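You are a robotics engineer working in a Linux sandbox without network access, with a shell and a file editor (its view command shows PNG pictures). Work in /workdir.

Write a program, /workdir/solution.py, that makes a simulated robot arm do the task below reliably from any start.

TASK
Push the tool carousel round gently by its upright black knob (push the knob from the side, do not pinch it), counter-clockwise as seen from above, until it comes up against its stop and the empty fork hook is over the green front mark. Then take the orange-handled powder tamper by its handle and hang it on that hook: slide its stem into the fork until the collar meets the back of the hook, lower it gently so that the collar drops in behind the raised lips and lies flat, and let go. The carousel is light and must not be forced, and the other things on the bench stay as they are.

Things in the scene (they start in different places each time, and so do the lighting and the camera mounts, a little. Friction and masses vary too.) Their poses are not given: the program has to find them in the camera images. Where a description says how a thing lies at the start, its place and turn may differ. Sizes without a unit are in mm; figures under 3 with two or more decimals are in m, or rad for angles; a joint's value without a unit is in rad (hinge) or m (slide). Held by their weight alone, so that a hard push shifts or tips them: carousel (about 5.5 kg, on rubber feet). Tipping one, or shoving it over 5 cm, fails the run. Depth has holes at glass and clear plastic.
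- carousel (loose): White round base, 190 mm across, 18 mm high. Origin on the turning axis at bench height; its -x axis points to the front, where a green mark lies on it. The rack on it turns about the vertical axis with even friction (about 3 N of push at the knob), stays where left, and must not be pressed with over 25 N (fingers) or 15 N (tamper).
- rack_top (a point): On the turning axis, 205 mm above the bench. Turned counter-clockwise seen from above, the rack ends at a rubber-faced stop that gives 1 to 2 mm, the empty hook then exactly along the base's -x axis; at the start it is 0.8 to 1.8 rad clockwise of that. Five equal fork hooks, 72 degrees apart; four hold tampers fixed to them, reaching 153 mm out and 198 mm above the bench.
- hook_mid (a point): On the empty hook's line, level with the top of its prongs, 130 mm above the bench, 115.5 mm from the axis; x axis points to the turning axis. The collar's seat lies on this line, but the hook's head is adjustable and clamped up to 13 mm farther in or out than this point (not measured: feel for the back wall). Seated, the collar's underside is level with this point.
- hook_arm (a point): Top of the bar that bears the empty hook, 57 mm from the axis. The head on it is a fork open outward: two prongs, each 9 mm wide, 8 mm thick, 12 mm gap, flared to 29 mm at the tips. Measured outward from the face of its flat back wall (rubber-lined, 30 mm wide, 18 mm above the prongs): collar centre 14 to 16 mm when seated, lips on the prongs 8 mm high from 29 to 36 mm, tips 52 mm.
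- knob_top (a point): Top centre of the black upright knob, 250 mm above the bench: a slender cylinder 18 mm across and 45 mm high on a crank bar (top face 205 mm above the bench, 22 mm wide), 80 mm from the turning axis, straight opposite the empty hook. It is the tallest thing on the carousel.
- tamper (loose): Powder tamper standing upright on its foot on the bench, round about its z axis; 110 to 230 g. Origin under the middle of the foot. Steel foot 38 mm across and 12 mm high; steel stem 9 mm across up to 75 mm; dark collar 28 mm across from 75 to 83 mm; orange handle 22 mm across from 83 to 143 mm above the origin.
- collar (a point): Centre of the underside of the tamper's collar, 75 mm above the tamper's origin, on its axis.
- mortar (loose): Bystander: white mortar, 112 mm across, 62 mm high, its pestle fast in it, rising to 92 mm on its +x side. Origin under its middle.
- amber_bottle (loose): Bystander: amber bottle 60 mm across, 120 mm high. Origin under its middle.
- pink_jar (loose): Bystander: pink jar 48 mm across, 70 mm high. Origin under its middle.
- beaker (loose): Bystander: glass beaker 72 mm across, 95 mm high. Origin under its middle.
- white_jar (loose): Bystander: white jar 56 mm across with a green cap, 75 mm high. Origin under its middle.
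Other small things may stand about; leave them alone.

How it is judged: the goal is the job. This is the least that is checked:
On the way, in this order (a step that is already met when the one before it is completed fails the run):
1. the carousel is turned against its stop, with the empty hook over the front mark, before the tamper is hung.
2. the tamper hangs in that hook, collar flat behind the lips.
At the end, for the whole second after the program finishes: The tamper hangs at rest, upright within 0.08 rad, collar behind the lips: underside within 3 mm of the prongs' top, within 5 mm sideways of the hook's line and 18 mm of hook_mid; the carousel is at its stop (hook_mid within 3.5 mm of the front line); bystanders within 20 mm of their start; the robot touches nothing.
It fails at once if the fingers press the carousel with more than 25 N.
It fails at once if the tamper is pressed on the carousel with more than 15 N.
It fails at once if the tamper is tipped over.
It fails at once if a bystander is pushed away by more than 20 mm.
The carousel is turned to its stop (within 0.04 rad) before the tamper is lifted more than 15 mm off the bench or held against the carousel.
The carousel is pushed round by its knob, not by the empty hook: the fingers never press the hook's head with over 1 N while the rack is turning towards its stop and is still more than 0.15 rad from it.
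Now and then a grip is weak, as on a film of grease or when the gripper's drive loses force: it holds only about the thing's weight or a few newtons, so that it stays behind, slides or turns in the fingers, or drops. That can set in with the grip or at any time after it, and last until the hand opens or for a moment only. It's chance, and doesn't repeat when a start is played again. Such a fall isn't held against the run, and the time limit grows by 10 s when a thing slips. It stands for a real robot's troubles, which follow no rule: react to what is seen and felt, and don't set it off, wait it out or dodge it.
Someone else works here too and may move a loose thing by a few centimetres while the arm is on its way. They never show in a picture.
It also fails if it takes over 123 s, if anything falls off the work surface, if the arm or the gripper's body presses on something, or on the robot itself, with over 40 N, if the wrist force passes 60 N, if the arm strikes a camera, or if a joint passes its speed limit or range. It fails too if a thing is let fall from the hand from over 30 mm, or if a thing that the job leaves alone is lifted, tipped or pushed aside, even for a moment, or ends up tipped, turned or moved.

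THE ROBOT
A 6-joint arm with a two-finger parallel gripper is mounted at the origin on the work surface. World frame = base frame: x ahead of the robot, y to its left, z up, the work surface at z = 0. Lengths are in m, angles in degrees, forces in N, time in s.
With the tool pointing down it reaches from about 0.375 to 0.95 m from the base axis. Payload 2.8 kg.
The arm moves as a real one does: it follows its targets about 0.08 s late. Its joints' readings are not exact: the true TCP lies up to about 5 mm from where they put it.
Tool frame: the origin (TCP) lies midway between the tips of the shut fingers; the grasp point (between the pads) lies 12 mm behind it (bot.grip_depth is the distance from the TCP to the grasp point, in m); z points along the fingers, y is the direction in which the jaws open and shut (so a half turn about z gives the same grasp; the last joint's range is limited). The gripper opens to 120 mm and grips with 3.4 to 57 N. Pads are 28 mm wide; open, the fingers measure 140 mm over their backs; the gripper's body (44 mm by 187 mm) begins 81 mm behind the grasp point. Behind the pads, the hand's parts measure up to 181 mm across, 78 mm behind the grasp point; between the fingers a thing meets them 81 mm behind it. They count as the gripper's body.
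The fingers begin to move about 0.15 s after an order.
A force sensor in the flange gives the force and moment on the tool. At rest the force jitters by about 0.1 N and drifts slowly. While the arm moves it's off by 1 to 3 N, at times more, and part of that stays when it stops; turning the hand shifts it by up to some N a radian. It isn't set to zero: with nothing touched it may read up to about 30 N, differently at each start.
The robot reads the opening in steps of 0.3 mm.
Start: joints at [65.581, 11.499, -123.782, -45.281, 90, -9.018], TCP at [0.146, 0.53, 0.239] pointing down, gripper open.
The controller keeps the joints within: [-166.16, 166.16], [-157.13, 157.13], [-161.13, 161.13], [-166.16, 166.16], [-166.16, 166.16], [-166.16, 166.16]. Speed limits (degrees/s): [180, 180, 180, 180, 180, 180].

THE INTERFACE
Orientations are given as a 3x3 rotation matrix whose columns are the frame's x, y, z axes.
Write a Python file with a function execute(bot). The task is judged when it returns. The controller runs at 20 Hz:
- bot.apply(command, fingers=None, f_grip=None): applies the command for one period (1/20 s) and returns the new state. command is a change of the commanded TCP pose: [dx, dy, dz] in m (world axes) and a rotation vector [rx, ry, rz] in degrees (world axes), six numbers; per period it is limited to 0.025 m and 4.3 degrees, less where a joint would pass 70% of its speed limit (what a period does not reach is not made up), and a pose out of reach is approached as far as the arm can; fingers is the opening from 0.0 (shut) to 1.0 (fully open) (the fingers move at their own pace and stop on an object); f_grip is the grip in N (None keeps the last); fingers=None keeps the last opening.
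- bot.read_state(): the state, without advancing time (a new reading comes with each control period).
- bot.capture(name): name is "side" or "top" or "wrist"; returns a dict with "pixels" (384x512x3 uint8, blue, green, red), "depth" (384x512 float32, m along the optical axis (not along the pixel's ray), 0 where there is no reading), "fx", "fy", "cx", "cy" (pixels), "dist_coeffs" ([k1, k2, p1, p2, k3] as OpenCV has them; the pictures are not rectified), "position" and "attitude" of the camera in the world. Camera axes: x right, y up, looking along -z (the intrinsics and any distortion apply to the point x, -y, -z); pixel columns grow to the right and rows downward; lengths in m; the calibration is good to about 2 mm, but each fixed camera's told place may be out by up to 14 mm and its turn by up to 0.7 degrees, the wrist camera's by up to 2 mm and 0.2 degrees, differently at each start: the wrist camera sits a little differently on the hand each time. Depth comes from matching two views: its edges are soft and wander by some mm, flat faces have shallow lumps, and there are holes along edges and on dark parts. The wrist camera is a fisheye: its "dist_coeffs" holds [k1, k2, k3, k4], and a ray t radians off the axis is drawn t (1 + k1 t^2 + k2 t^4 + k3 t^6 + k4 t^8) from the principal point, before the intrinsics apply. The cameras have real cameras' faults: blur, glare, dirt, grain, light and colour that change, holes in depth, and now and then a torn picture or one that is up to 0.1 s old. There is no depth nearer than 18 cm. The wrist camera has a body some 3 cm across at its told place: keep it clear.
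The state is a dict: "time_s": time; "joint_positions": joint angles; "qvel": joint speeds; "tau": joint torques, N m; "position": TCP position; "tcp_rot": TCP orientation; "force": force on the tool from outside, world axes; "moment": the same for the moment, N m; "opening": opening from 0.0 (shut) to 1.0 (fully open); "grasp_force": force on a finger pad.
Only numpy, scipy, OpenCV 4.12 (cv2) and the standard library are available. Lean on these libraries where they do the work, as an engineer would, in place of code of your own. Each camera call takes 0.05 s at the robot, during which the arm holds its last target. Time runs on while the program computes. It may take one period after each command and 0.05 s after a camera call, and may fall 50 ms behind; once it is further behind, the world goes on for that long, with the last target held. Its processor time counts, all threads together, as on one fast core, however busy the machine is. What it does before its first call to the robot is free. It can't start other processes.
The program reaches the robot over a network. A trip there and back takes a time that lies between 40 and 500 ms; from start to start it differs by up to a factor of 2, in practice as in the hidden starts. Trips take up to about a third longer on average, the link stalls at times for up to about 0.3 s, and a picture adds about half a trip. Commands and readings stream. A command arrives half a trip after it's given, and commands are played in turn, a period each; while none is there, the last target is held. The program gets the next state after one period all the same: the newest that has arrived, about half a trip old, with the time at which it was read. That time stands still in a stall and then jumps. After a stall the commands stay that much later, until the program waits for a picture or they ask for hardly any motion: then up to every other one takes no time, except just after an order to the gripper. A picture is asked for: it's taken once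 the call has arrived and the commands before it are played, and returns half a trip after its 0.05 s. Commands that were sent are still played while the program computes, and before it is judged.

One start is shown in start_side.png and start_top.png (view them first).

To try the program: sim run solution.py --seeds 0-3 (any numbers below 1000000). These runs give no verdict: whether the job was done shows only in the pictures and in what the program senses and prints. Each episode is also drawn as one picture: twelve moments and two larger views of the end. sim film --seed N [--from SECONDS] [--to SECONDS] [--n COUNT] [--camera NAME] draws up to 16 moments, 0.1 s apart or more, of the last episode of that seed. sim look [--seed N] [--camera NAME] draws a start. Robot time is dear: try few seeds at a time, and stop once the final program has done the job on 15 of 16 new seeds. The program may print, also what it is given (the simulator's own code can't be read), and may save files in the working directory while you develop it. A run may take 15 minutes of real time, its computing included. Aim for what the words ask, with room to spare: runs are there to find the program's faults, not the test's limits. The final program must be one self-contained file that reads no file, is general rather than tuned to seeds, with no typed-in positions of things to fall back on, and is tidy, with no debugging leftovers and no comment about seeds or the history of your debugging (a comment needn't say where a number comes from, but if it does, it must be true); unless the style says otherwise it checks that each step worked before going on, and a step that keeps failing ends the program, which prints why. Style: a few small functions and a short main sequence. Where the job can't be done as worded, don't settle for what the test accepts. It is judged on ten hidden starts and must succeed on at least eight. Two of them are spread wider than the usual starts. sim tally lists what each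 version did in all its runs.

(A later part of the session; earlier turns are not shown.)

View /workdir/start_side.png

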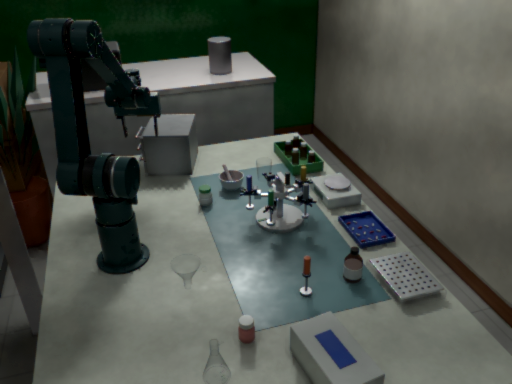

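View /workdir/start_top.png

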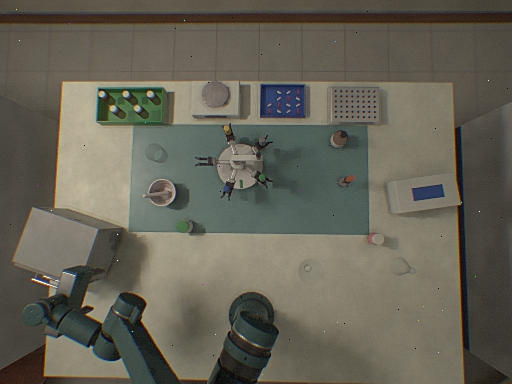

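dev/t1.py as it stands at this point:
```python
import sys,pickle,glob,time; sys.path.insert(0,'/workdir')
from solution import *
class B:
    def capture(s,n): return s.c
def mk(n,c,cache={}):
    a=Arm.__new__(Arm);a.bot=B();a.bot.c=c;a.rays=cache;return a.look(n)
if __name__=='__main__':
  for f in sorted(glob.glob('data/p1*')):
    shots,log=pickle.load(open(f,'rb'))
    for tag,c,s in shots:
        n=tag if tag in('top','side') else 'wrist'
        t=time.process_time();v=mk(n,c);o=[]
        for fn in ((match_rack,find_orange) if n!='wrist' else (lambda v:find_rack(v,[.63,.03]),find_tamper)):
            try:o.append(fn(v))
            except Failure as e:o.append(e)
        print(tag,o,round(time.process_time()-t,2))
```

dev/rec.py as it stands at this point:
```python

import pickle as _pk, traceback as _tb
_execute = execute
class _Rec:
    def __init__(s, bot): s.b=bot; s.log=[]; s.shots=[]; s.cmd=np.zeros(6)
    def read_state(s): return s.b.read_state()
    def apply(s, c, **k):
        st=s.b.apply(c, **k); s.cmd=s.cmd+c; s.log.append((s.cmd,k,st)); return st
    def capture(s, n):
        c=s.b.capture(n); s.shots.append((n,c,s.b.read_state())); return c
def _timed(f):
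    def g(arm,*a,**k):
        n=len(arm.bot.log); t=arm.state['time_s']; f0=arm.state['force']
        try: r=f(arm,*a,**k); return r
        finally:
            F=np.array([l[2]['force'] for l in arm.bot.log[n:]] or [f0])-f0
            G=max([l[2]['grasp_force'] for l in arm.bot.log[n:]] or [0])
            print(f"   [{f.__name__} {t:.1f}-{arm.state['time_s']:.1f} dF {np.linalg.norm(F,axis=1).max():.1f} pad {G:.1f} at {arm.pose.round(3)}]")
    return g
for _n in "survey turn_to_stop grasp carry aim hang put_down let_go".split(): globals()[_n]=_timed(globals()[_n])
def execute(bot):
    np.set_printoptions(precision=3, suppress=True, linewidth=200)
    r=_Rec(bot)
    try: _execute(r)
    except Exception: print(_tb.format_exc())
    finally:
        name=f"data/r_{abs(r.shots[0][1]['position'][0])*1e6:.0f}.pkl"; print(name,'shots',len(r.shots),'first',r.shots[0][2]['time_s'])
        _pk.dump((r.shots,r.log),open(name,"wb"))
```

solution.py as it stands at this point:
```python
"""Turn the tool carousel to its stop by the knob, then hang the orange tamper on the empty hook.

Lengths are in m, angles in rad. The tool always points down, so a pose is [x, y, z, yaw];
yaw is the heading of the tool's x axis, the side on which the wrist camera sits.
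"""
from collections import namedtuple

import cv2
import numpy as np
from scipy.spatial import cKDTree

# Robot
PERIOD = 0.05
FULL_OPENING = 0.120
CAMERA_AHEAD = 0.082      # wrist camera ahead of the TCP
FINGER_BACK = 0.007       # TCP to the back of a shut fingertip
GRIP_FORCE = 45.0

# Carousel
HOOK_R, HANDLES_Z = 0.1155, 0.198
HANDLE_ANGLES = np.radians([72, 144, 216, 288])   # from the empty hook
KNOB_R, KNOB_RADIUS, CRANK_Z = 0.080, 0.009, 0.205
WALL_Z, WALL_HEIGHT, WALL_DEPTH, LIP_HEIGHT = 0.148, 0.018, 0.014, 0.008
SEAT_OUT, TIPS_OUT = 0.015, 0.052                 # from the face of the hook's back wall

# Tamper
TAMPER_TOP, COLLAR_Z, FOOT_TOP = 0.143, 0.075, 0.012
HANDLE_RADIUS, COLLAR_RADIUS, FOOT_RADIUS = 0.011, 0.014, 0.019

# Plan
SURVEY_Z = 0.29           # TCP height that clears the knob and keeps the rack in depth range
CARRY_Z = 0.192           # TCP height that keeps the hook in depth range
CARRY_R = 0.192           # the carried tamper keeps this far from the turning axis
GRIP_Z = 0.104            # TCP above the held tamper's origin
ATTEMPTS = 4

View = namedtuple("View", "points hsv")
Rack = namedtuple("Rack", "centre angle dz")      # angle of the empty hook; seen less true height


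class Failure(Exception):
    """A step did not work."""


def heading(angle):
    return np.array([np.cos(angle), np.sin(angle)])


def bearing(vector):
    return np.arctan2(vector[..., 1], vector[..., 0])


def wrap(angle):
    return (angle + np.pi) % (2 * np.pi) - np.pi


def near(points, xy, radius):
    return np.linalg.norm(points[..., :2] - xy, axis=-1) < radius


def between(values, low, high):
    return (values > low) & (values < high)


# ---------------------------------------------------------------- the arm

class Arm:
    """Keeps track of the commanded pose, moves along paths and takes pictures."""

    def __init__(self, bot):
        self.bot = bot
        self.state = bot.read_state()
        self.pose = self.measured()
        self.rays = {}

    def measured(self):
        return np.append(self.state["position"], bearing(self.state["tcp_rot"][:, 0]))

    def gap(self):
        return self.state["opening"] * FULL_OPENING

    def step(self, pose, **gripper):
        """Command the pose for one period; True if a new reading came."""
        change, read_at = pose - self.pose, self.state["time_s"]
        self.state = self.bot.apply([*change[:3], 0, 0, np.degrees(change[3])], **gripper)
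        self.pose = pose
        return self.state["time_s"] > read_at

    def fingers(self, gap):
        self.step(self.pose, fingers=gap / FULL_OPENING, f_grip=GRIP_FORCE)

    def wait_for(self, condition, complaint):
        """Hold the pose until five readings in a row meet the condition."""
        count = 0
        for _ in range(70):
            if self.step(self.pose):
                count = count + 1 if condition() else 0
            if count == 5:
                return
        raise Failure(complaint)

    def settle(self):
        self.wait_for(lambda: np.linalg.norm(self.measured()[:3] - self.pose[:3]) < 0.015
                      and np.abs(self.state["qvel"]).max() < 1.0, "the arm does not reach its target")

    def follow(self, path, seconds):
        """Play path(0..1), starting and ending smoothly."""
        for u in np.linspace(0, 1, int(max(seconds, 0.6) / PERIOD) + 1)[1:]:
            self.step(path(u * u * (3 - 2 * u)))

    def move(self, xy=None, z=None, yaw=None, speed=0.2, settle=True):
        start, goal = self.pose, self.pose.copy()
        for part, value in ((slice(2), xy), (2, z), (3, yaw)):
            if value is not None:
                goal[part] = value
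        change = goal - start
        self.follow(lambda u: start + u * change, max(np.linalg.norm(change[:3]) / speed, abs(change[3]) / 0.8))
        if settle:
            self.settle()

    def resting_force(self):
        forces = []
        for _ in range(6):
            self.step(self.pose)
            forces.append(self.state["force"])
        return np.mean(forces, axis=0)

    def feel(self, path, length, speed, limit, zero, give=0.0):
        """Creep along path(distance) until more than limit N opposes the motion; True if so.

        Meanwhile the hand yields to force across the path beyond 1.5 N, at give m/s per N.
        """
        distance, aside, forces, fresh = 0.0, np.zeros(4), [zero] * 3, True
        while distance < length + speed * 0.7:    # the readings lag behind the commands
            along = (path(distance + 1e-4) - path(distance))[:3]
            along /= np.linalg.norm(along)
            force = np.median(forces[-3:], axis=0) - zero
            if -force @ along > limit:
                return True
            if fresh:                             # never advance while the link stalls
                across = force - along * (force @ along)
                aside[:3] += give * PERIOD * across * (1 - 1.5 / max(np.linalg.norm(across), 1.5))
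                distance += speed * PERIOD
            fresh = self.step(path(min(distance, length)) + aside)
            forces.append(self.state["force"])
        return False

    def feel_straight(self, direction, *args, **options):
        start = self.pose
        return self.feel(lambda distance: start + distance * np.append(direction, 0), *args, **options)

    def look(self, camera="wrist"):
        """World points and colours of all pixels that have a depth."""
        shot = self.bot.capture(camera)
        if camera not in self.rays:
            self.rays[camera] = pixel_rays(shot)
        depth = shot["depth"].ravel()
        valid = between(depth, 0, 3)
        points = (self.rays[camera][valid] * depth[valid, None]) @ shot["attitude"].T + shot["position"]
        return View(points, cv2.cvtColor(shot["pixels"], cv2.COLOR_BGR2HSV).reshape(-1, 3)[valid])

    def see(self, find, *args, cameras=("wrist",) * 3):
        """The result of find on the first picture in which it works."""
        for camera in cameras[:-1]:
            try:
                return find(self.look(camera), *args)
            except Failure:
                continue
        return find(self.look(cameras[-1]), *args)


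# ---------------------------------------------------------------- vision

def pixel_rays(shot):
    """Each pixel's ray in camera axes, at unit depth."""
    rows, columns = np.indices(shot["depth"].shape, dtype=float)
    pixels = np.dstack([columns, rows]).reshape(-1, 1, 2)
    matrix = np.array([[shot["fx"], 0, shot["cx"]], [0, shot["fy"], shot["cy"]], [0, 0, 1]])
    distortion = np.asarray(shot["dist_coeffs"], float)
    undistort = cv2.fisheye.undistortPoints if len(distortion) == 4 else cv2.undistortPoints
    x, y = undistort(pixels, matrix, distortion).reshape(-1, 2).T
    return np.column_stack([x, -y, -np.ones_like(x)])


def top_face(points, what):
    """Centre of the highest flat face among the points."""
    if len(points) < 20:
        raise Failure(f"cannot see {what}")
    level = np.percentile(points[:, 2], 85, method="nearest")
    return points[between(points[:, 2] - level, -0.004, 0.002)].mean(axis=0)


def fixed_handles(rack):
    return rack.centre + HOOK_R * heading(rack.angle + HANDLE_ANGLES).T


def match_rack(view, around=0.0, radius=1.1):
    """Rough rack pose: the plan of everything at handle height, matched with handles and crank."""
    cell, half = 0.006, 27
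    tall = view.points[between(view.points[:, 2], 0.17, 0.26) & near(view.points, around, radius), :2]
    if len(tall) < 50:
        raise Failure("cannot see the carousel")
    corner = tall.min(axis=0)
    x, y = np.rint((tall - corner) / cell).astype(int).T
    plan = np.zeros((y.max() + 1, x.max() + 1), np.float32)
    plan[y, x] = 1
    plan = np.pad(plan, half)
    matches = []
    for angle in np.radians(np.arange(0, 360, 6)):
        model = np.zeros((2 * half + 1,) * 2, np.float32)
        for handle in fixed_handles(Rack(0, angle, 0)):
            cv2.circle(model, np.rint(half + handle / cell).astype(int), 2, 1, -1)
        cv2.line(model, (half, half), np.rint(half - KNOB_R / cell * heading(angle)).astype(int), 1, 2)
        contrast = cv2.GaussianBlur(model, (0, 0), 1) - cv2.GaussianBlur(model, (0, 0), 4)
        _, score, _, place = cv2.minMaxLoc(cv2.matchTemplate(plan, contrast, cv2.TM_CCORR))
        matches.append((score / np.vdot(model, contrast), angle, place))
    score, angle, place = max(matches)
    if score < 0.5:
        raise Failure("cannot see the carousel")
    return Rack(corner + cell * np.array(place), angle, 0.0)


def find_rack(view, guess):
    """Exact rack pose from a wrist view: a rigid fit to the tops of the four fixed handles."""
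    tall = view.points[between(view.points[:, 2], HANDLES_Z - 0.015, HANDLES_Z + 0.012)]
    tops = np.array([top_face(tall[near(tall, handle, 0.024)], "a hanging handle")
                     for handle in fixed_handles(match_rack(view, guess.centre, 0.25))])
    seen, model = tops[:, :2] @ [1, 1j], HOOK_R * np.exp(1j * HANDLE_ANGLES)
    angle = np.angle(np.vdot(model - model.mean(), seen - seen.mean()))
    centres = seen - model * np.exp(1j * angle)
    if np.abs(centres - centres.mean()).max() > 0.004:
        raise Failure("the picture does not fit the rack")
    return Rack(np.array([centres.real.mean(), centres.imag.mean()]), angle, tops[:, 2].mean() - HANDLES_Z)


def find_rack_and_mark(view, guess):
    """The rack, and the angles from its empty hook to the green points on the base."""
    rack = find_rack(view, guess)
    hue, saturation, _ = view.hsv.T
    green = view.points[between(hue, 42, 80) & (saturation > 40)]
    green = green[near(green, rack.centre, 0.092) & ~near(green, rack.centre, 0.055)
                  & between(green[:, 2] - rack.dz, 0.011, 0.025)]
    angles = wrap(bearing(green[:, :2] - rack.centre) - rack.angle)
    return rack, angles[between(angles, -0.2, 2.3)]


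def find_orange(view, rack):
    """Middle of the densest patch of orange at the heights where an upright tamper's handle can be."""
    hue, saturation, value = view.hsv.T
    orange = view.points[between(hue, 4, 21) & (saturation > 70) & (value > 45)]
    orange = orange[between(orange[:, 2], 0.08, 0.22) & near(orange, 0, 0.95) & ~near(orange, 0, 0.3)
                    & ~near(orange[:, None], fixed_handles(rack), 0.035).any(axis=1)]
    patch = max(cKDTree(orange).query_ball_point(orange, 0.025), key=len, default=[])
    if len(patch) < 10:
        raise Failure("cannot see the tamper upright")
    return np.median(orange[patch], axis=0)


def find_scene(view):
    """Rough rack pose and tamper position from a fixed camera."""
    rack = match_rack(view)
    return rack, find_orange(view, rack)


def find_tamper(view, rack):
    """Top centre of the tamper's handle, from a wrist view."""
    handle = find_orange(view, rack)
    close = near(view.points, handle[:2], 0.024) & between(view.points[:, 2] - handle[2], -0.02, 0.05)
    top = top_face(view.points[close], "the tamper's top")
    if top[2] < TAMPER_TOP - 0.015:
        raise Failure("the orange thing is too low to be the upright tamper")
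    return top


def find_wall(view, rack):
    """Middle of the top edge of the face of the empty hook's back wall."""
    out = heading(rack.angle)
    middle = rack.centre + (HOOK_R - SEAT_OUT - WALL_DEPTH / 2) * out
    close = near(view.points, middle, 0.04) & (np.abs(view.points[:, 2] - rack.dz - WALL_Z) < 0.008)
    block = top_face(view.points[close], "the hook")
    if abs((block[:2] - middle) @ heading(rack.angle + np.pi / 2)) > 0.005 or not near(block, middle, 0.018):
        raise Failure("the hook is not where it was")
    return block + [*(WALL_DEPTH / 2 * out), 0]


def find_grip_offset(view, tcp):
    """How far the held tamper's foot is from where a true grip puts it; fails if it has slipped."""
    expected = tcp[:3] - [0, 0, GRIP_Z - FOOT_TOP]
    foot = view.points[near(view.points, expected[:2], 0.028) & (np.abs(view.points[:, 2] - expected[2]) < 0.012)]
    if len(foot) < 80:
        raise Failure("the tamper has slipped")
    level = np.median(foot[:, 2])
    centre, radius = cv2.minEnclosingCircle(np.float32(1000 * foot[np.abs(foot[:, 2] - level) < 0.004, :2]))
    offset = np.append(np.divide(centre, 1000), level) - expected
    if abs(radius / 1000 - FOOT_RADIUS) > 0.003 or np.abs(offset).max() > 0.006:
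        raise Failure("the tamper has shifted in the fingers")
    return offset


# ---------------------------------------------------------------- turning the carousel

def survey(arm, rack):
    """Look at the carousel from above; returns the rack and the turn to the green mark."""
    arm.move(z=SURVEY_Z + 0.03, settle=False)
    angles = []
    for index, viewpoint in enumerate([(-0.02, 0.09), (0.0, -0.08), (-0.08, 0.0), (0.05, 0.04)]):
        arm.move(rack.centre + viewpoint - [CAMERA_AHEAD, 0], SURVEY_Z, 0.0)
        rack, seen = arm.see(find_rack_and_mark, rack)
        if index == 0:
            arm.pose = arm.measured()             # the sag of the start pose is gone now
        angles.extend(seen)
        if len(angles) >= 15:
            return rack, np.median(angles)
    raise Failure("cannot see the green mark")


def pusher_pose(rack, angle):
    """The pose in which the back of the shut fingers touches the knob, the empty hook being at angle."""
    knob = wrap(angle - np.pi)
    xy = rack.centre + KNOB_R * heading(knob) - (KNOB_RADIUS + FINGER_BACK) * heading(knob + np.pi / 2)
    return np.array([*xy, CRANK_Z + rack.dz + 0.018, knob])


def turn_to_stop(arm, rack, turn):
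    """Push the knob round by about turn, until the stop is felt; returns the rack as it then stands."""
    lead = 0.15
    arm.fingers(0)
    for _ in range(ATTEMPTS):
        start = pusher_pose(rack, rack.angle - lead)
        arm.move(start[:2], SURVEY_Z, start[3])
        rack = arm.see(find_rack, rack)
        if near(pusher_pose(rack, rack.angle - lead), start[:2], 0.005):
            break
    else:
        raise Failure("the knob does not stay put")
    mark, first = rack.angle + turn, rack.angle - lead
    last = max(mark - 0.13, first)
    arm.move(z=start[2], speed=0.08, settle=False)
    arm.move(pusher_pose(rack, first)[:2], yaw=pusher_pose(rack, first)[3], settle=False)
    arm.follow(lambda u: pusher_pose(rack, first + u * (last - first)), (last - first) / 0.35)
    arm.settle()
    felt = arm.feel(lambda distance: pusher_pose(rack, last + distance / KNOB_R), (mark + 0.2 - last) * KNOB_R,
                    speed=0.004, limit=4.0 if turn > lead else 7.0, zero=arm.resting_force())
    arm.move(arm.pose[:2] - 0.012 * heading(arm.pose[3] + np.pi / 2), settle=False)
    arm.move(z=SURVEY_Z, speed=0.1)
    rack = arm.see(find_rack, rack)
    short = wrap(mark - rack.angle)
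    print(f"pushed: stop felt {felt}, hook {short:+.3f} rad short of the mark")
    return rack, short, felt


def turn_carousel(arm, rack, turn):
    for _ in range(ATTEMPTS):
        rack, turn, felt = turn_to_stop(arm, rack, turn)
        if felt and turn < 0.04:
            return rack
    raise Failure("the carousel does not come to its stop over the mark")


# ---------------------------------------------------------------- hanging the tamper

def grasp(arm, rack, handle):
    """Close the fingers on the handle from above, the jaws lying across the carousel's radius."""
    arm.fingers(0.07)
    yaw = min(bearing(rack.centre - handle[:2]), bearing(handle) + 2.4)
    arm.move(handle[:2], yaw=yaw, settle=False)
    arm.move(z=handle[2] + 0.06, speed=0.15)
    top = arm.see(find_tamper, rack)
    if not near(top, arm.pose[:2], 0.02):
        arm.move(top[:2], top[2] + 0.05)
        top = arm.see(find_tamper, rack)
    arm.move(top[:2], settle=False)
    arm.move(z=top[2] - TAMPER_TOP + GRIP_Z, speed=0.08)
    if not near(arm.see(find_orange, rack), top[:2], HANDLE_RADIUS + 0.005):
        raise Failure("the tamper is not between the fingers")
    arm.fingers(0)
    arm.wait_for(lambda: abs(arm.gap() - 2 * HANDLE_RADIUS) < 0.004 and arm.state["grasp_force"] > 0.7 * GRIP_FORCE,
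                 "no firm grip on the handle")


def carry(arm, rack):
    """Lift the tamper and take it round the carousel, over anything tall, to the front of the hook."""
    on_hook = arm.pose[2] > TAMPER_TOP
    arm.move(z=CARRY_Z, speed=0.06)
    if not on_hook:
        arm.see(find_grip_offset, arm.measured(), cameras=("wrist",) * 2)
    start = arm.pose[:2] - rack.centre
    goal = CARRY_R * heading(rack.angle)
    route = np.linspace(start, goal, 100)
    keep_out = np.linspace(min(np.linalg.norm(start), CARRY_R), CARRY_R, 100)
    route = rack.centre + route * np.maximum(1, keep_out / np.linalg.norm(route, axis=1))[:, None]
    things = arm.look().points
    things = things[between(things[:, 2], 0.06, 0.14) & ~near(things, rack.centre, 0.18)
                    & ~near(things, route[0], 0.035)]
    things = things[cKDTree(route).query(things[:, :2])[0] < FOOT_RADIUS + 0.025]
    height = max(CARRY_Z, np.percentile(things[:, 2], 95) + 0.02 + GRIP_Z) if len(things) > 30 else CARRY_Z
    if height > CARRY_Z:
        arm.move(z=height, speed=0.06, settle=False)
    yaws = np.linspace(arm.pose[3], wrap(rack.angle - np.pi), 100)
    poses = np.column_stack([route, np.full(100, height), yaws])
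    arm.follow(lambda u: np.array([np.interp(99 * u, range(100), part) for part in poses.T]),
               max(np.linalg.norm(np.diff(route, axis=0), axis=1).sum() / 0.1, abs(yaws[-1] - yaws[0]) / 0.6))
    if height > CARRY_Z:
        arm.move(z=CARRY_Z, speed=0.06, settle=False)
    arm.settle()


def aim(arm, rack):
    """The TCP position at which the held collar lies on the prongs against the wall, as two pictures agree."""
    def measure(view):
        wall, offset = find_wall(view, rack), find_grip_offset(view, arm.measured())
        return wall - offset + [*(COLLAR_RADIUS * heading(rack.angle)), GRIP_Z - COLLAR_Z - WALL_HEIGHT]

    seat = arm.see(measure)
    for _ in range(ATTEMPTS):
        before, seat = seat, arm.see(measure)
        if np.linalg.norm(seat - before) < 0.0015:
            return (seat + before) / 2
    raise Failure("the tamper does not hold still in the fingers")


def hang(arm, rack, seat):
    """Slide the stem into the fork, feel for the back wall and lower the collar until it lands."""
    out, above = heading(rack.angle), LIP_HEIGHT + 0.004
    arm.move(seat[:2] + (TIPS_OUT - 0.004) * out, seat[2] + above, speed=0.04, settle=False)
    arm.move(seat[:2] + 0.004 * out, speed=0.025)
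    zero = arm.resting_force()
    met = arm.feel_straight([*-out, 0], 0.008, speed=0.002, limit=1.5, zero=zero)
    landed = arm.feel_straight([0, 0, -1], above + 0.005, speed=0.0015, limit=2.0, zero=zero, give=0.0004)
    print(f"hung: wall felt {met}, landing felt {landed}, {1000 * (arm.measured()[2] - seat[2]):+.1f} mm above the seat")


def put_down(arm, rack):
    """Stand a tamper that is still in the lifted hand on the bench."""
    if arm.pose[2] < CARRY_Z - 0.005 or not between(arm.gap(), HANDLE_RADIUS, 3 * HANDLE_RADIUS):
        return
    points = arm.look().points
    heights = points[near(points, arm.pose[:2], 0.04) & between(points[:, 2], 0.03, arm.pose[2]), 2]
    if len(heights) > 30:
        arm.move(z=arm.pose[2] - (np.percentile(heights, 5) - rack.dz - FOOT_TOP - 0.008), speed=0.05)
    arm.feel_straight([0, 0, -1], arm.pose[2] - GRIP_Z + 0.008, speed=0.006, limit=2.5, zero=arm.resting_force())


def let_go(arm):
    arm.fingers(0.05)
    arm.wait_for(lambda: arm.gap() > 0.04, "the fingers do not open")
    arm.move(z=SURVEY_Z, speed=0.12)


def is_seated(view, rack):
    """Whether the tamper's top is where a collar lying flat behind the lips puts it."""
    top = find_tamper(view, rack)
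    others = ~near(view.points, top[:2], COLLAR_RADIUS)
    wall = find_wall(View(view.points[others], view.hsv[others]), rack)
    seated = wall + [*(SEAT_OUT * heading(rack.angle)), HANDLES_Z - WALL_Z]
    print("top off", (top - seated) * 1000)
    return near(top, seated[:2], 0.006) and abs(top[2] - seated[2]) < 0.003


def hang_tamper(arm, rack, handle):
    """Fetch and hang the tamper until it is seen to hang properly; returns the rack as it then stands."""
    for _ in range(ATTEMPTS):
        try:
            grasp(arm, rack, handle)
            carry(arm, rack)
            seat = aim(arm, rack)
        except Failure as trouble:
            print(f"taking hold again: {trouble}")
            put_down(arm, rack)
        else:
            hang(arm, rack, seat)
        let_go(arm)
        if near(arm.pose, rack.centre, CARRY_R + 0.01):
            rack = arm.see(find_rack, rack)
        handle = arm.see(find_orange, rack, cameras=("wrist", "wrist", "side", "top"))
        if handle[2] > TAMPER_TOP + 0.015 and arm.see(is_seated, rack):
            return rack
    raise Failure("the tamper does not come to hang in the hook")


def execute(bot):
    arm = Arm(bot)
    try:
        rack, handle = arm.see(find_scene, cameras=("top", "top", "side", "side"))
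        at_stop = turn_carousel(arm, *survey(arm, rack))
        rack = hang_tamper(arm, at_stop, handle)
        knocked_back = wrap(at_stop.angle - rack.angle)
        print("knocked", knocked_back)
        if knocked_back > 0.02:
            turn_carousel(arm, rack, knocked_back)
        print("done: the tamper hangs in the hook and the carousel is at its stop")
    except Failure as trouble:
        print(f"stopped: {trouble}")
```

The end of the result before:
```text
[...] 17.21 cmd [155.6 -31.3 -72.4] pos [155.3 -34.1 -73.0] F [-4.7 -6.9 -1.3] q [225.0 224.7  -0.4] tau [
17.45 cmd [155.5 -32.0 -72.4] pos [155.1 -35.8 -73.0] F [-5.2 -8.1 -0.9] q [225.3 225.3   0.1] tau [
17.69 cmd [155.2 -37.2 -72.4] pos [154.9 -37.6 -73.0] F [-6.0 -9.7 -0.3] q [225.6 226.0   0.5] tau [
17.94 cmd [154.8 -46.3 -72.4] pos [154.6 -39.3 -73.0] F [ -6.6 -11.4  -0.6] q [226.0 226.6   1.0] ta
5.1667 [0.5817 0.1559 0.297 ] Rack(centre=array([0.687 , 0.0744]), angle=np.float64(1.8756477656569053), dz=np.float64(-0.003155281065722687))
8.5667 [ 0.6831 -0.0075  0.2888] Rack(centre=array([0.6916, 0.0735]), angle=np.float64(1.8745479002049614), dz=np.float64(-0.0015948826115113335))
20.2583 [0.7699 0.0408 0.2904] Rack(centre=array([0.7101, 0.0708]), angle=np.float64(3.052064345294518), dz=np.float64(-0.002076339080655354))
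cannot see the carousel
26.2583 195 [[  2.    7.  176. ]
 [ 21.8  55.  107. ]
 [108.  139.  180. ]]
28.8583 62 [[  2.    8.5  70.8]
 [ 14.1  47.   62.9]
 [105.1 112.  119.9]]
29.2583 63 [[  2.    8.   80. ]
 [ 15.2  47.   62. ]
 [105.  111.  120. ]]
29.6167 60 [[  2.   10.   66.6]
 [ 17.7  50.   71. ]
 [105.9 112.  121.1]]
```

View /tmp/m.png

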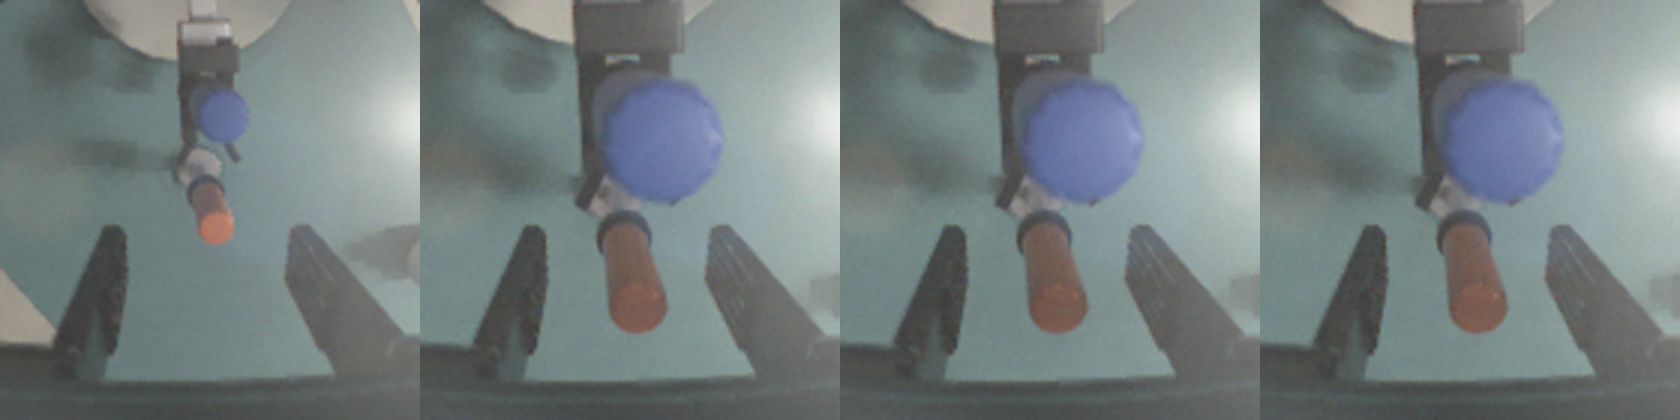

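```bash
cd /workdir; python3 - <<'E'
s=open('solution.py').read()
def sub(a,b,new):
    global s
    i=s.index(a);j=s.index(b,i+1) if b else len(s)
    s=s[:i]+new+s[j:]
def rep(a,b):
    global s
    assert a in s,a
    s=s.replace(a,b)
sub('Lengths are in m','"""\nfrom','''Lengths are in m, angles in rad. The tool points down, and a pose is [x, y, z, yaw, lean]:
yaw is the heading of the tool's x axis (the wrist camera's side), lean a small tilt towards it.
''')
rep('View = namedtuple("View", "points hsv")','View = namedtuple("View", "points colours")')
sub('        self.pose = self.measured()','    def gap','''        self.pose = np.array([*self.tcp(), bearing(self.state["tcp_rot"][:, 0]), 0.0])
        self.rays = {}

    def tcp(self):
        return self.state["position"]

''')
rep('''        self.state = self.bot.apply([*change[:3], 0, 0, np.degrees(change[3])], **gripper)
''','''        turn = np.degrees([*(change[4] * heading(pose[3] + np.pi / 2)), change[3]])
        self.state = self.bot.apply([*change[:3], *turn], **gripper)
''')
sub('    def move(self','    def resting_force','''    def move_to(self, goal, speed=0.2, settle=True):
        start, change = self.pose, goal - self.pose
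        self.follow(lambda u: start + u * change, max(np.linalg.norm(change[:3]) / speed, abs(change[3]) / 0.8))
        if settle:
            self.settle()

    def move(self, xy=None, z=None, yaw=None, **options):
        """Move upright; what is not given stays as it is."""
        goal = np.append(self.pose[:4], 0.0)
        for part, value in ((slice(2), xy), (2, z), (3, yaw)):
            if value is not None:
                goal[part] = value
        self.move_to(goal, **options)

''')
sub('    def feel(self','    def look','''    def feel(self, path, length, speed, direction, limit):
        """Creep along path(distance) until the force against direction has risen by limit; True if it has."""
        zero = self.resting_force()
        distance, forces = 0.0, [0.0] * 3
        while distance < length + speed * 0.7:    # the readings lag behind the commands
            if self.step(path(min(distance, length))):    # never advance while the link stalls
                distance += speed * PERIOD
                forces.append((zero - self.state["force"]) @ direction)
            if np.median(forces[-3:]) > limit:
                return True
        return False

''')
rep('cv2.cvtColor(shot["pixels"], cv2.COLOR_BGR2HSV).reshape(-1, 3)[valid]','shot["pixels"].reshape(-1, 3)[valid]')
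rep("    hue, saturation, _ = view.hsv.T\n","    hue, saturation, _ = cv2.cvtColor(view.colours[None], cv2.COLOR_BGR2HSV)[0].T\n")
rep("view.hsv[others]","view.colours[others]")
sub('def find_rack(view','def find_rack_and_mark','''def handle_tops(view, places):
    tall = view.points[between(view.points[:, 2], HANDLES_Z - 0.015, HANDLES_Z + 0.012)]
    return np.array([top_face(tall[near(tall, place, 0.024)], "a hanging handle") for place in places])


def find_rack(view, guess):
    """Exact rack pose from a wrist view: a rigid fit to the tops of the four fixed handles."""
    tops = handle_tops(view, fixed_handles(match_rack(view, guess.centre, 0.25)))
    seen, model = tops[:, :2] @ [1, 1j], HOOK_R * np.exp(1j * HANDLE_ANGLES)
    angle = np.angle(np.vdot(model - model.mean(), seen - seen.mean()))
    centres = seen - model * np.exp(1j * angle)
    if np.abs(centres - centres.mean()).max() > 0.004:
        raise Failure("the picture does not fit the rack")
    return Rack(np.array([centres.real.mean(), centres.imag.mean()]), angle, tops[:, 2].mean() - HANDLES_Z)


def check_rack(view, rack):
    """Fail unless the two handles beside the knob are where this rack pose puts them."""
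    expected = fixed_handles(rack)[1:3]
    print("  check", 1000 * (handle_tops(view, expected)[:, :2] - expected).ravel())
    if not near(handle_tops(view, expected), expected, 0.009).all():
        raise Failure("the rack is not where it should be")


''')
sub('def find_orange','def find_scene','''def find_orange(view, rack):
    """Middle of the most orange patch at the heights where the upright tamper's handle can be."""
    blue, green, red = view.colours.T.astype(float)
    redness = (red - green) / (red + 20)
    likely = (redness > 0.08) & (green > blue - 5) & between(view.points[:, 2], 0.08, 0.22)
    points, redness = view.points[likely], redness[likely]
    free = near(points, 0, 0.95) & ~near(points, 0, 0.25) & ~near(points[:, None], fixed_handles(rack), 0.035).any(1)
    points, redness = points[free], redness[free]
    patches = [patch for patch in cKDTree(points).query_ball_point(points[::2], 0.02) if len(patch) >= 10]
    if not patches:
        raise Failure("cannot see the tamper upright")
    return np.median(points[max(patches, key=lambda patch: np.sort(redness[patch])[-10])], axis=0)


''')
sub('def find_wall','def find_grip_offset','''def check_between_fingers(view, pose):
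    """Fail unless the near side of the handle shows just below the fingertips."""
    expected = pose[:2] + 0.8 * HANDLE_RADIUS * heading(pose[3])
    side = view.points[near(view.points, pose[:2], 0.03) & between(view.points[:, 2] - pose[2], -0.018, 0)]
    if len(side) < 20 or not near(np.median(side, axis=0), expected, 0.008):
        raise Failure("the tamper is not between the fingers")


def find_wall(view, rack):
    """Middle of the top edge of the face of the empty hook's back wall."""
    out = heading(rack.angle)
    level = view.points[np.abs(view.points[:, 2] - rack.dz - WALL_Z) < 0.006]
    block = rack.centre + (HOOK_R - SEAT_OUT - WALL_DEPTH / 2) * out
    for radius in (0.06, 0.03, 0.022):
        block = top_face(level[near(level, block[:2], radius)], "the hook")
    return block + [*(WALL_DEPTH / 2 * out), 0]


''')
sub('def survey','# ---------------------------------------------------------------- hanging','''def survey(arm, rack):
    """Look at the carousel from above; returns the rack and the bearing of the green mark."""
    angles = []
    for viewpoint in [(-0.02, 0.09), (0.0, -0.08), (-0.08, 0.0), (0.05, 0.04)]:
        arm.move(rack.centre + viewpoint - [CAMERA_AHEAD, 0], SURVEY_Z, 0.0)
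        rack, seen = arm.see(find_rack_and_mark, rack)
        angles.extend(seen)
        if len(angles) >= 15:
            return rack, rack.angle + np.median(angles)
    raise Failure("cannot see the green mark")


def pusher_pose(rack, angle):
    """The pose in which the back of the shut fingers touches the knob, the empty hook being at angle."""
    knob = wrap(angle - np.pi)
    xy = rack.centre + KNOB_R * heading(knob) - (KNOB_RADIUS + FINGER_BACK) * heading(knob + np.pi / 2)
    return np.array([*xy, CRANK_Z + rack.dz + 0.018, knob, 0.0])


def push_knob(arm, surveyed, mark):
    """Push the knob round in stages, watching the rack, and creep the last bit until the stop is felt."""
    lead, stage, slow = 0.15, 0.55, 0.13
    arm.fingers(0)
    start = pusher_pose(surveyed, surveyed.angle - lead)
    arm.move(start[:2], SURVEY_Z, start[3])
    rack = arm.see(find_rack, surveyed)
    if not near(rack.centre, surveyed.centre, 0.01):
        raise Failure("the carousel has been moved")
    angle, turn = rack.angle - lead, wrap(mark - rack.angle)
    arm.move_to(pusher_pose(rack, angle), speed=0.08)
    arm.see(check_rack, rack)
    if turn > slow:
        for goal in rack.angle + np.linspace(0, turn - slow, int((turn + 0.3) / stage) + 2)[1:]:
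            arm.follow(lambda u: pusher_pose(rack, angle + u * (goal - angle)), (goal - angle) / 0.35)
            arm.settle()
            arm.see(check_rack, rack._replace(angle=goal))
            angle = goal
    if not arm.feel(lambda distance: pusher_pose(rack, angle + distance / KNOB_R), (wrap(mark - angle) + 0.2) * KNOB_R,
                    0.004, [*heading(mark - np.pi / 2), 0], limit=4.0 if turn > slow else 7.0):
        raise Failure("no stop felt")


def turn_carousel(arm, rack):
    """Bring the rack to its stop over the mark; returns the rack as it then stands."""
    surveyed, mark = survey(arm, rack)
    rack = surveyed
    for _ in range(ATTEMPTS):
        try:
            push_knob(arm, rack, mark)
            stopped = True
        except Failure as trouble:
            print(f"push broken off: {trouble}")
            stopped = False
        arm.move(arm.pose[:2] - 0.012 * heading(arm.pose[3] + np.pi / 2), settle=False)
        arm.move(z=SURVEY_Z, speed=0.1)
        rack = arm.see(find_rack, rack)
        if not near(rack.centre, surveyed.centre, 0.01):
            surveyed, mark = survey(arm, rack)
            rack = surveyed
        print("  short", wrap(mark - rack.angle))
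        if stopped and wrap(mark - rack.angle) < 0.04:
            return rack
    raise Failure("the carousel does not come to its stop over the mark")


''')
rep("arm.move(z=handle[2] + 0.06, speed=0.15)","arm.move(z=max(handle[2] + 0.06, HANDLES_Z + 0.012), speed=0.15)")
rep("arm.move(top[:2], top[2] + 0.05)","arm.move(top[:2])")
sub('    if not near(arm.see(find_orange','    arm.fingers(0)','''    if arm.pose[2] < TAMPER_TOP:
        arm.see(check_between_fingers, arm.pose)
''')
rep("np.column_stack([route, np.full(100, height), yaws])","np.column_stack([route, np.full(100, height), yaws, np.zeros(100)])")
sub('def aim','def let_go','''def aim(arm, rack):
    """Where the TCP would be with the held collar on the prongs against the wall, once two pictures agree."""
    def measure(view):
        wall, offset = find_wall(view, rack), find_grip_offset(view, arm.tcp())
        print("  offset", 1000 * offset)
        return wall - offset + [*(COLLAR_RADIUS * out), GRIP_Z - COLLAR_Z - WALL_HEIGHT]

    out = heading(rack.angle)
    seat = arm.see(measure)
    if not near(seat, rack.centre + HOOK_R * out, 0.018):     # the carousel has been moved
        arm.move(seat[:2] + (CARRY_R - HOOK_R) * out, speed=0.05)
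    for _ in range(ATTEMPTS):
        before, seat = seat, arm.see(measure)
        if np.linalg.norm(seat - before) < 0.0015:
            return (seat + before) / 2
    raise Failure("the tamper does not hold still in the fingers")


def hang(arm, rack, seat):
    """Slide the stem into the fork, feel for the back wall and lower the collar until it lands.

    A joint that reverses sticks for some mm of travel. So the hand goes in leaning back and rights
    itself while it eases off the wall and comes down, which keeps every joint turning one way.
    """
    out, yaw = heading(rack.angle), arm.pose[3]
    above, ease_lean, lean_rate = LIP_HEIGHT + 0.004, 0.012, 3.2

    def pose(outward, up, lean_back):
        return np.array([*(seat[:2] + (outward + (GRIP_Z - COLLAR_Z) * lean_back) * out), seat[2] + up, yaw, -lean_back])

    lean, outward = ease_lean + lean_rate * above, 0.004
    arm.move_to(pose(TIPS_OUT - 0.004, above, lean), speed=0.04, settle=False)
    arm.move_to(pose(outward, above, lean), speed=0.025)
    for _ in range(2):
        start = arm.tcp()[:2]
        met = arm.feel(lambda distance: pose(outward - distance, above, lean), 0.008, 0.002, [*-out, 0], limit=1.5)
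        outward += (arm.tcp()[:2] - start) @ out + 0.001
        arm.move_to(pose(outward, above, lean - ease_lean), settle=False)
        arm.settle()
        landed = arm.feel(lambda distance: pose(outward, above - distance, lean_rate * (above - distance)),
                          above + 0.005, 0.0015, [0, 0, -1], limit=1.8)
        height = arm.tcp()[2] - seat[2]
        print(f"wall felt: {met}, landing felt: {landed}, collar {1000 * height:+.1f} mm from the prongs", outward * 1000)
        if height < LIP_HEIGHT / 2:
            return
        arm.move_to(pose(outward, above, lean), speed=0.02)


def put_down(arm, rack):
    """Stand a tamper that is still in the lifted hand on the bench."""
    if arm.pose[2] < CARRY_Z - 0.005 or not between(arm.gap(), HANDLE_RADIUS, 3 * HANDLE_RADIUS):
        return
    points = arm.look().points
    heights = points[near(points, arm.pose[:2], 0.04) & between(points[:, 2], 0.03, arm.pose[2]), 2]
    if len(heights) > 30:
        arm.move(z=arm.pose[2] - (np.percentile(heights, 5) - rack.dz - FOOT_TOP - 0.008), speed=0.05)
    start = arm.pose
    arm.feel(lambda distance: start - [0, 0, distance, 0, 0], start[2] - GRIP_Z + 0.008, 0.005, [0, 0, -1], limit=2.0)


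''')
rep('''        if height < LIP_HEIGHT / 2:
            return
''','''        if height < LIP_HEIGHT / 2 or last_try:
            return
''')
rep("    for _ in range(2):\n        start = arm.tcp","    for last_try in (False, True):\n        start = arm.tcp")
rep('''        arm.move_to(pose(outward, above, lean - ease_lean), settle=False)
        arm.settle()
''','''        arm.move_to(pose(outward, above, lean - ease_lean))
''')
s=s.replace("arm.measured()","arm.tcp()").replace("self.measured()[:3]","self.tcp()").replace("tcp[:3] - [0, 0, GRIP_Z","tcp - [0, 0, GRIP_Z")
sub('def execute',None,'''def leave_start(arm, rack):
    """Rise, swing over to the carousel and take up the difference between commanded and read position."""
    arm.move(z=SURVEY_Z + 0.03, settle=False)
    arm.move(rack.centre + [-0.11, 0.11], SURVEY_Z, 0.0)
    arm.pose[:3] = arm.tcp()


def execute(bot):
    arm = Arm(bot)
    try:
        rack, handle = arm.see(find_scene, cameras=("top", "top", "side", "side"))
        leave_start(arm, rack)
        at_stop = turn_carousel(arm, rack)
        rack = hang_tamper(arm, at_stop, handle)
        print("knocked", wrap(at_stop.angle - rack.angle))
        if abs(wrap(at_stop.angle - rack.angle)) > 0.02:
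            turn_carousel(arm, rack)
        print("done: the tamper hangs in the hook and the carousel is at its stop")
    except Failure as trouble:
        print(f"stopped: {trouble}")
''')
open('solution.py','w').write(s)
E
sed -i 's/survey turn_to_stop/survey push_knob/' dev/rec.py
python3 - <<'E'
import sys,pickle; sys.path.insert(0,'/workdir/dev')
from t1 import *
np.set_printoptions(precision=3,suppress=True)
for f in sorted(glob.glob('data/r_*')+glob.glob('data/p1*')):
    shots,log=pickle.load(open(f,'rb'))
    rack,h=find_scene(mk('top',shots[0][1]));o=[]
    for n,c,s in shots[1:]:
        n=n if n in('top','side') else 'wrist'
        v=mk(n,c)
        try: rack=find_rack(v,rack)
        except Failure: pass
        t=time.process_time()
        try: o.append(str((find_orange(v,rack)*1e3).round().astype(int))+f"{time.process_time()-t:.2f}")
        except Failure: o.append('-')
    print(f,h,*o)
shots,log=pickle.load(open('data/r_389441.pkl','rb'))
n,c,s=shots[6];check_between_fingers(mk(n,c),np.array([*s['position'],.963]))
E
```

```text
data/p1_606_1.pkl [ 0.515 -0.182  0.138] [ 502 -185  123]0.02 [ 510 -171   99]0.01 [ 511 -171  110]0.01 [ 511 -172  117]0.02 [ 507 -172   93]0.04 [ 517 -179  129]0.01 [ 516 -181  139]0.02
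data/p1_647_63.pkl [ 0.447 -0.336  0.144] [ 452 -341  112]0.02 [ 439 -330  128]0.01 [ 439 -327   91]0.02 [ 437 -331  136]0.01 [ 436 -329  132]0.03 [ 444 -337  141]0.01 [ 445 -337  140]0.02
data/p1_678_-5.pkl [ 0.518 -0.394  0.124] [ 529 -429  123]0.02 [ 527 -402  130]0.01 [ 528 -402  125]0.02 [ 526 -402  129]0.01 [ 527 -403  131]0.01 [ 532 -410  139]0.01 [ 532 -409  139]0.01
data/r_356887.pkl [ 0.518 -0.394  0.124] [ 526 -404  128]0.01 [ 527 -402  128]0.01 [ 530 -405  134]0.02 [ 526 -403  124]0.01 [ 528 -407  139]0.01 [ 529 -403   89]0.01 [ 529 -403   89]0.01 [ 528 -402  179]0.01 [497 -24 181]0.01 [562 -11 195]0.02
data/r_364528.pkl [ 0.351 -0.293  0.141] [ 360 -287  133]0.01 [ 365 -287  131]0.01 [ 363 -287  138]0.01 [ 365 -286  127]0.01 [ 366 -292  140]0.01 [ 366 -286   91]0.00 [-452 -226  213]0.00 [-452 -226  214]0.01 [345  50 181]0.01 [346  50 181]0.01 [426  27 195]0.01 [425  27 195]0.01 [425  27 195]0.01
data/r_365557.pkl [ 0.644 -0.185  0.134] [ 654 -167  135]0.02 [ 657 -171  139]0.04 [ 659 -167  133]0.01 [ 659 -168  139]0.01 [ 659 -166   90]0.01 [ 659 -166  180]0.01 [ 658 -166  181]0.01 [527  87 182]0.02 [526  88 182]0.01 [526  88 181]0.01 [585  80 196]0.01 [585  81 196]0.01 [586  80 196]0.01
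data/r_385176.pkl [ 0.515 -0.182  0.138] [ 507 -171   95]0.02 [ 512 -171  111]0.01 [-453 -224  215]0.01 [ 510 -171  120]0.01 [ 511 -177  141]0.02 [ 509 -174   89]0.01 [ 512 -173   90]0.00 [ 511 -174  179]0.02 [409  75 182]0.01 [489  53 197]0.02
data/r_389441.pkl [ 0.548 -0.131  0.135] [ 552 -139  131]0.01 [ 555 -143  138]0.01 [ 550 -146  139]0.01 [ 558 -142  132]0.01 [ 553 -141  139]0.01 [ 554 -136   92]0.01 [ 554 -135   91]0.01 [ 554 -136   91]0.00 [ 554 -142  139]0.01 [ 553 -143  140]0.01 [ 554 -142  140]0.01 [-821 -192  213]0.01 [ 554 -142  140]0.02 [ 553 -142  139]0.02 [ 554 -140  139]0.01 [-812 -204  208]0.01 [ 553 -143  140]0.02 [ 552 -143  140]0.01 [ 553 -142  139]0.01 [-808 -181  205]0.01 [ 553 -142  140]0.02 [ 552 -142  139]0.01
```

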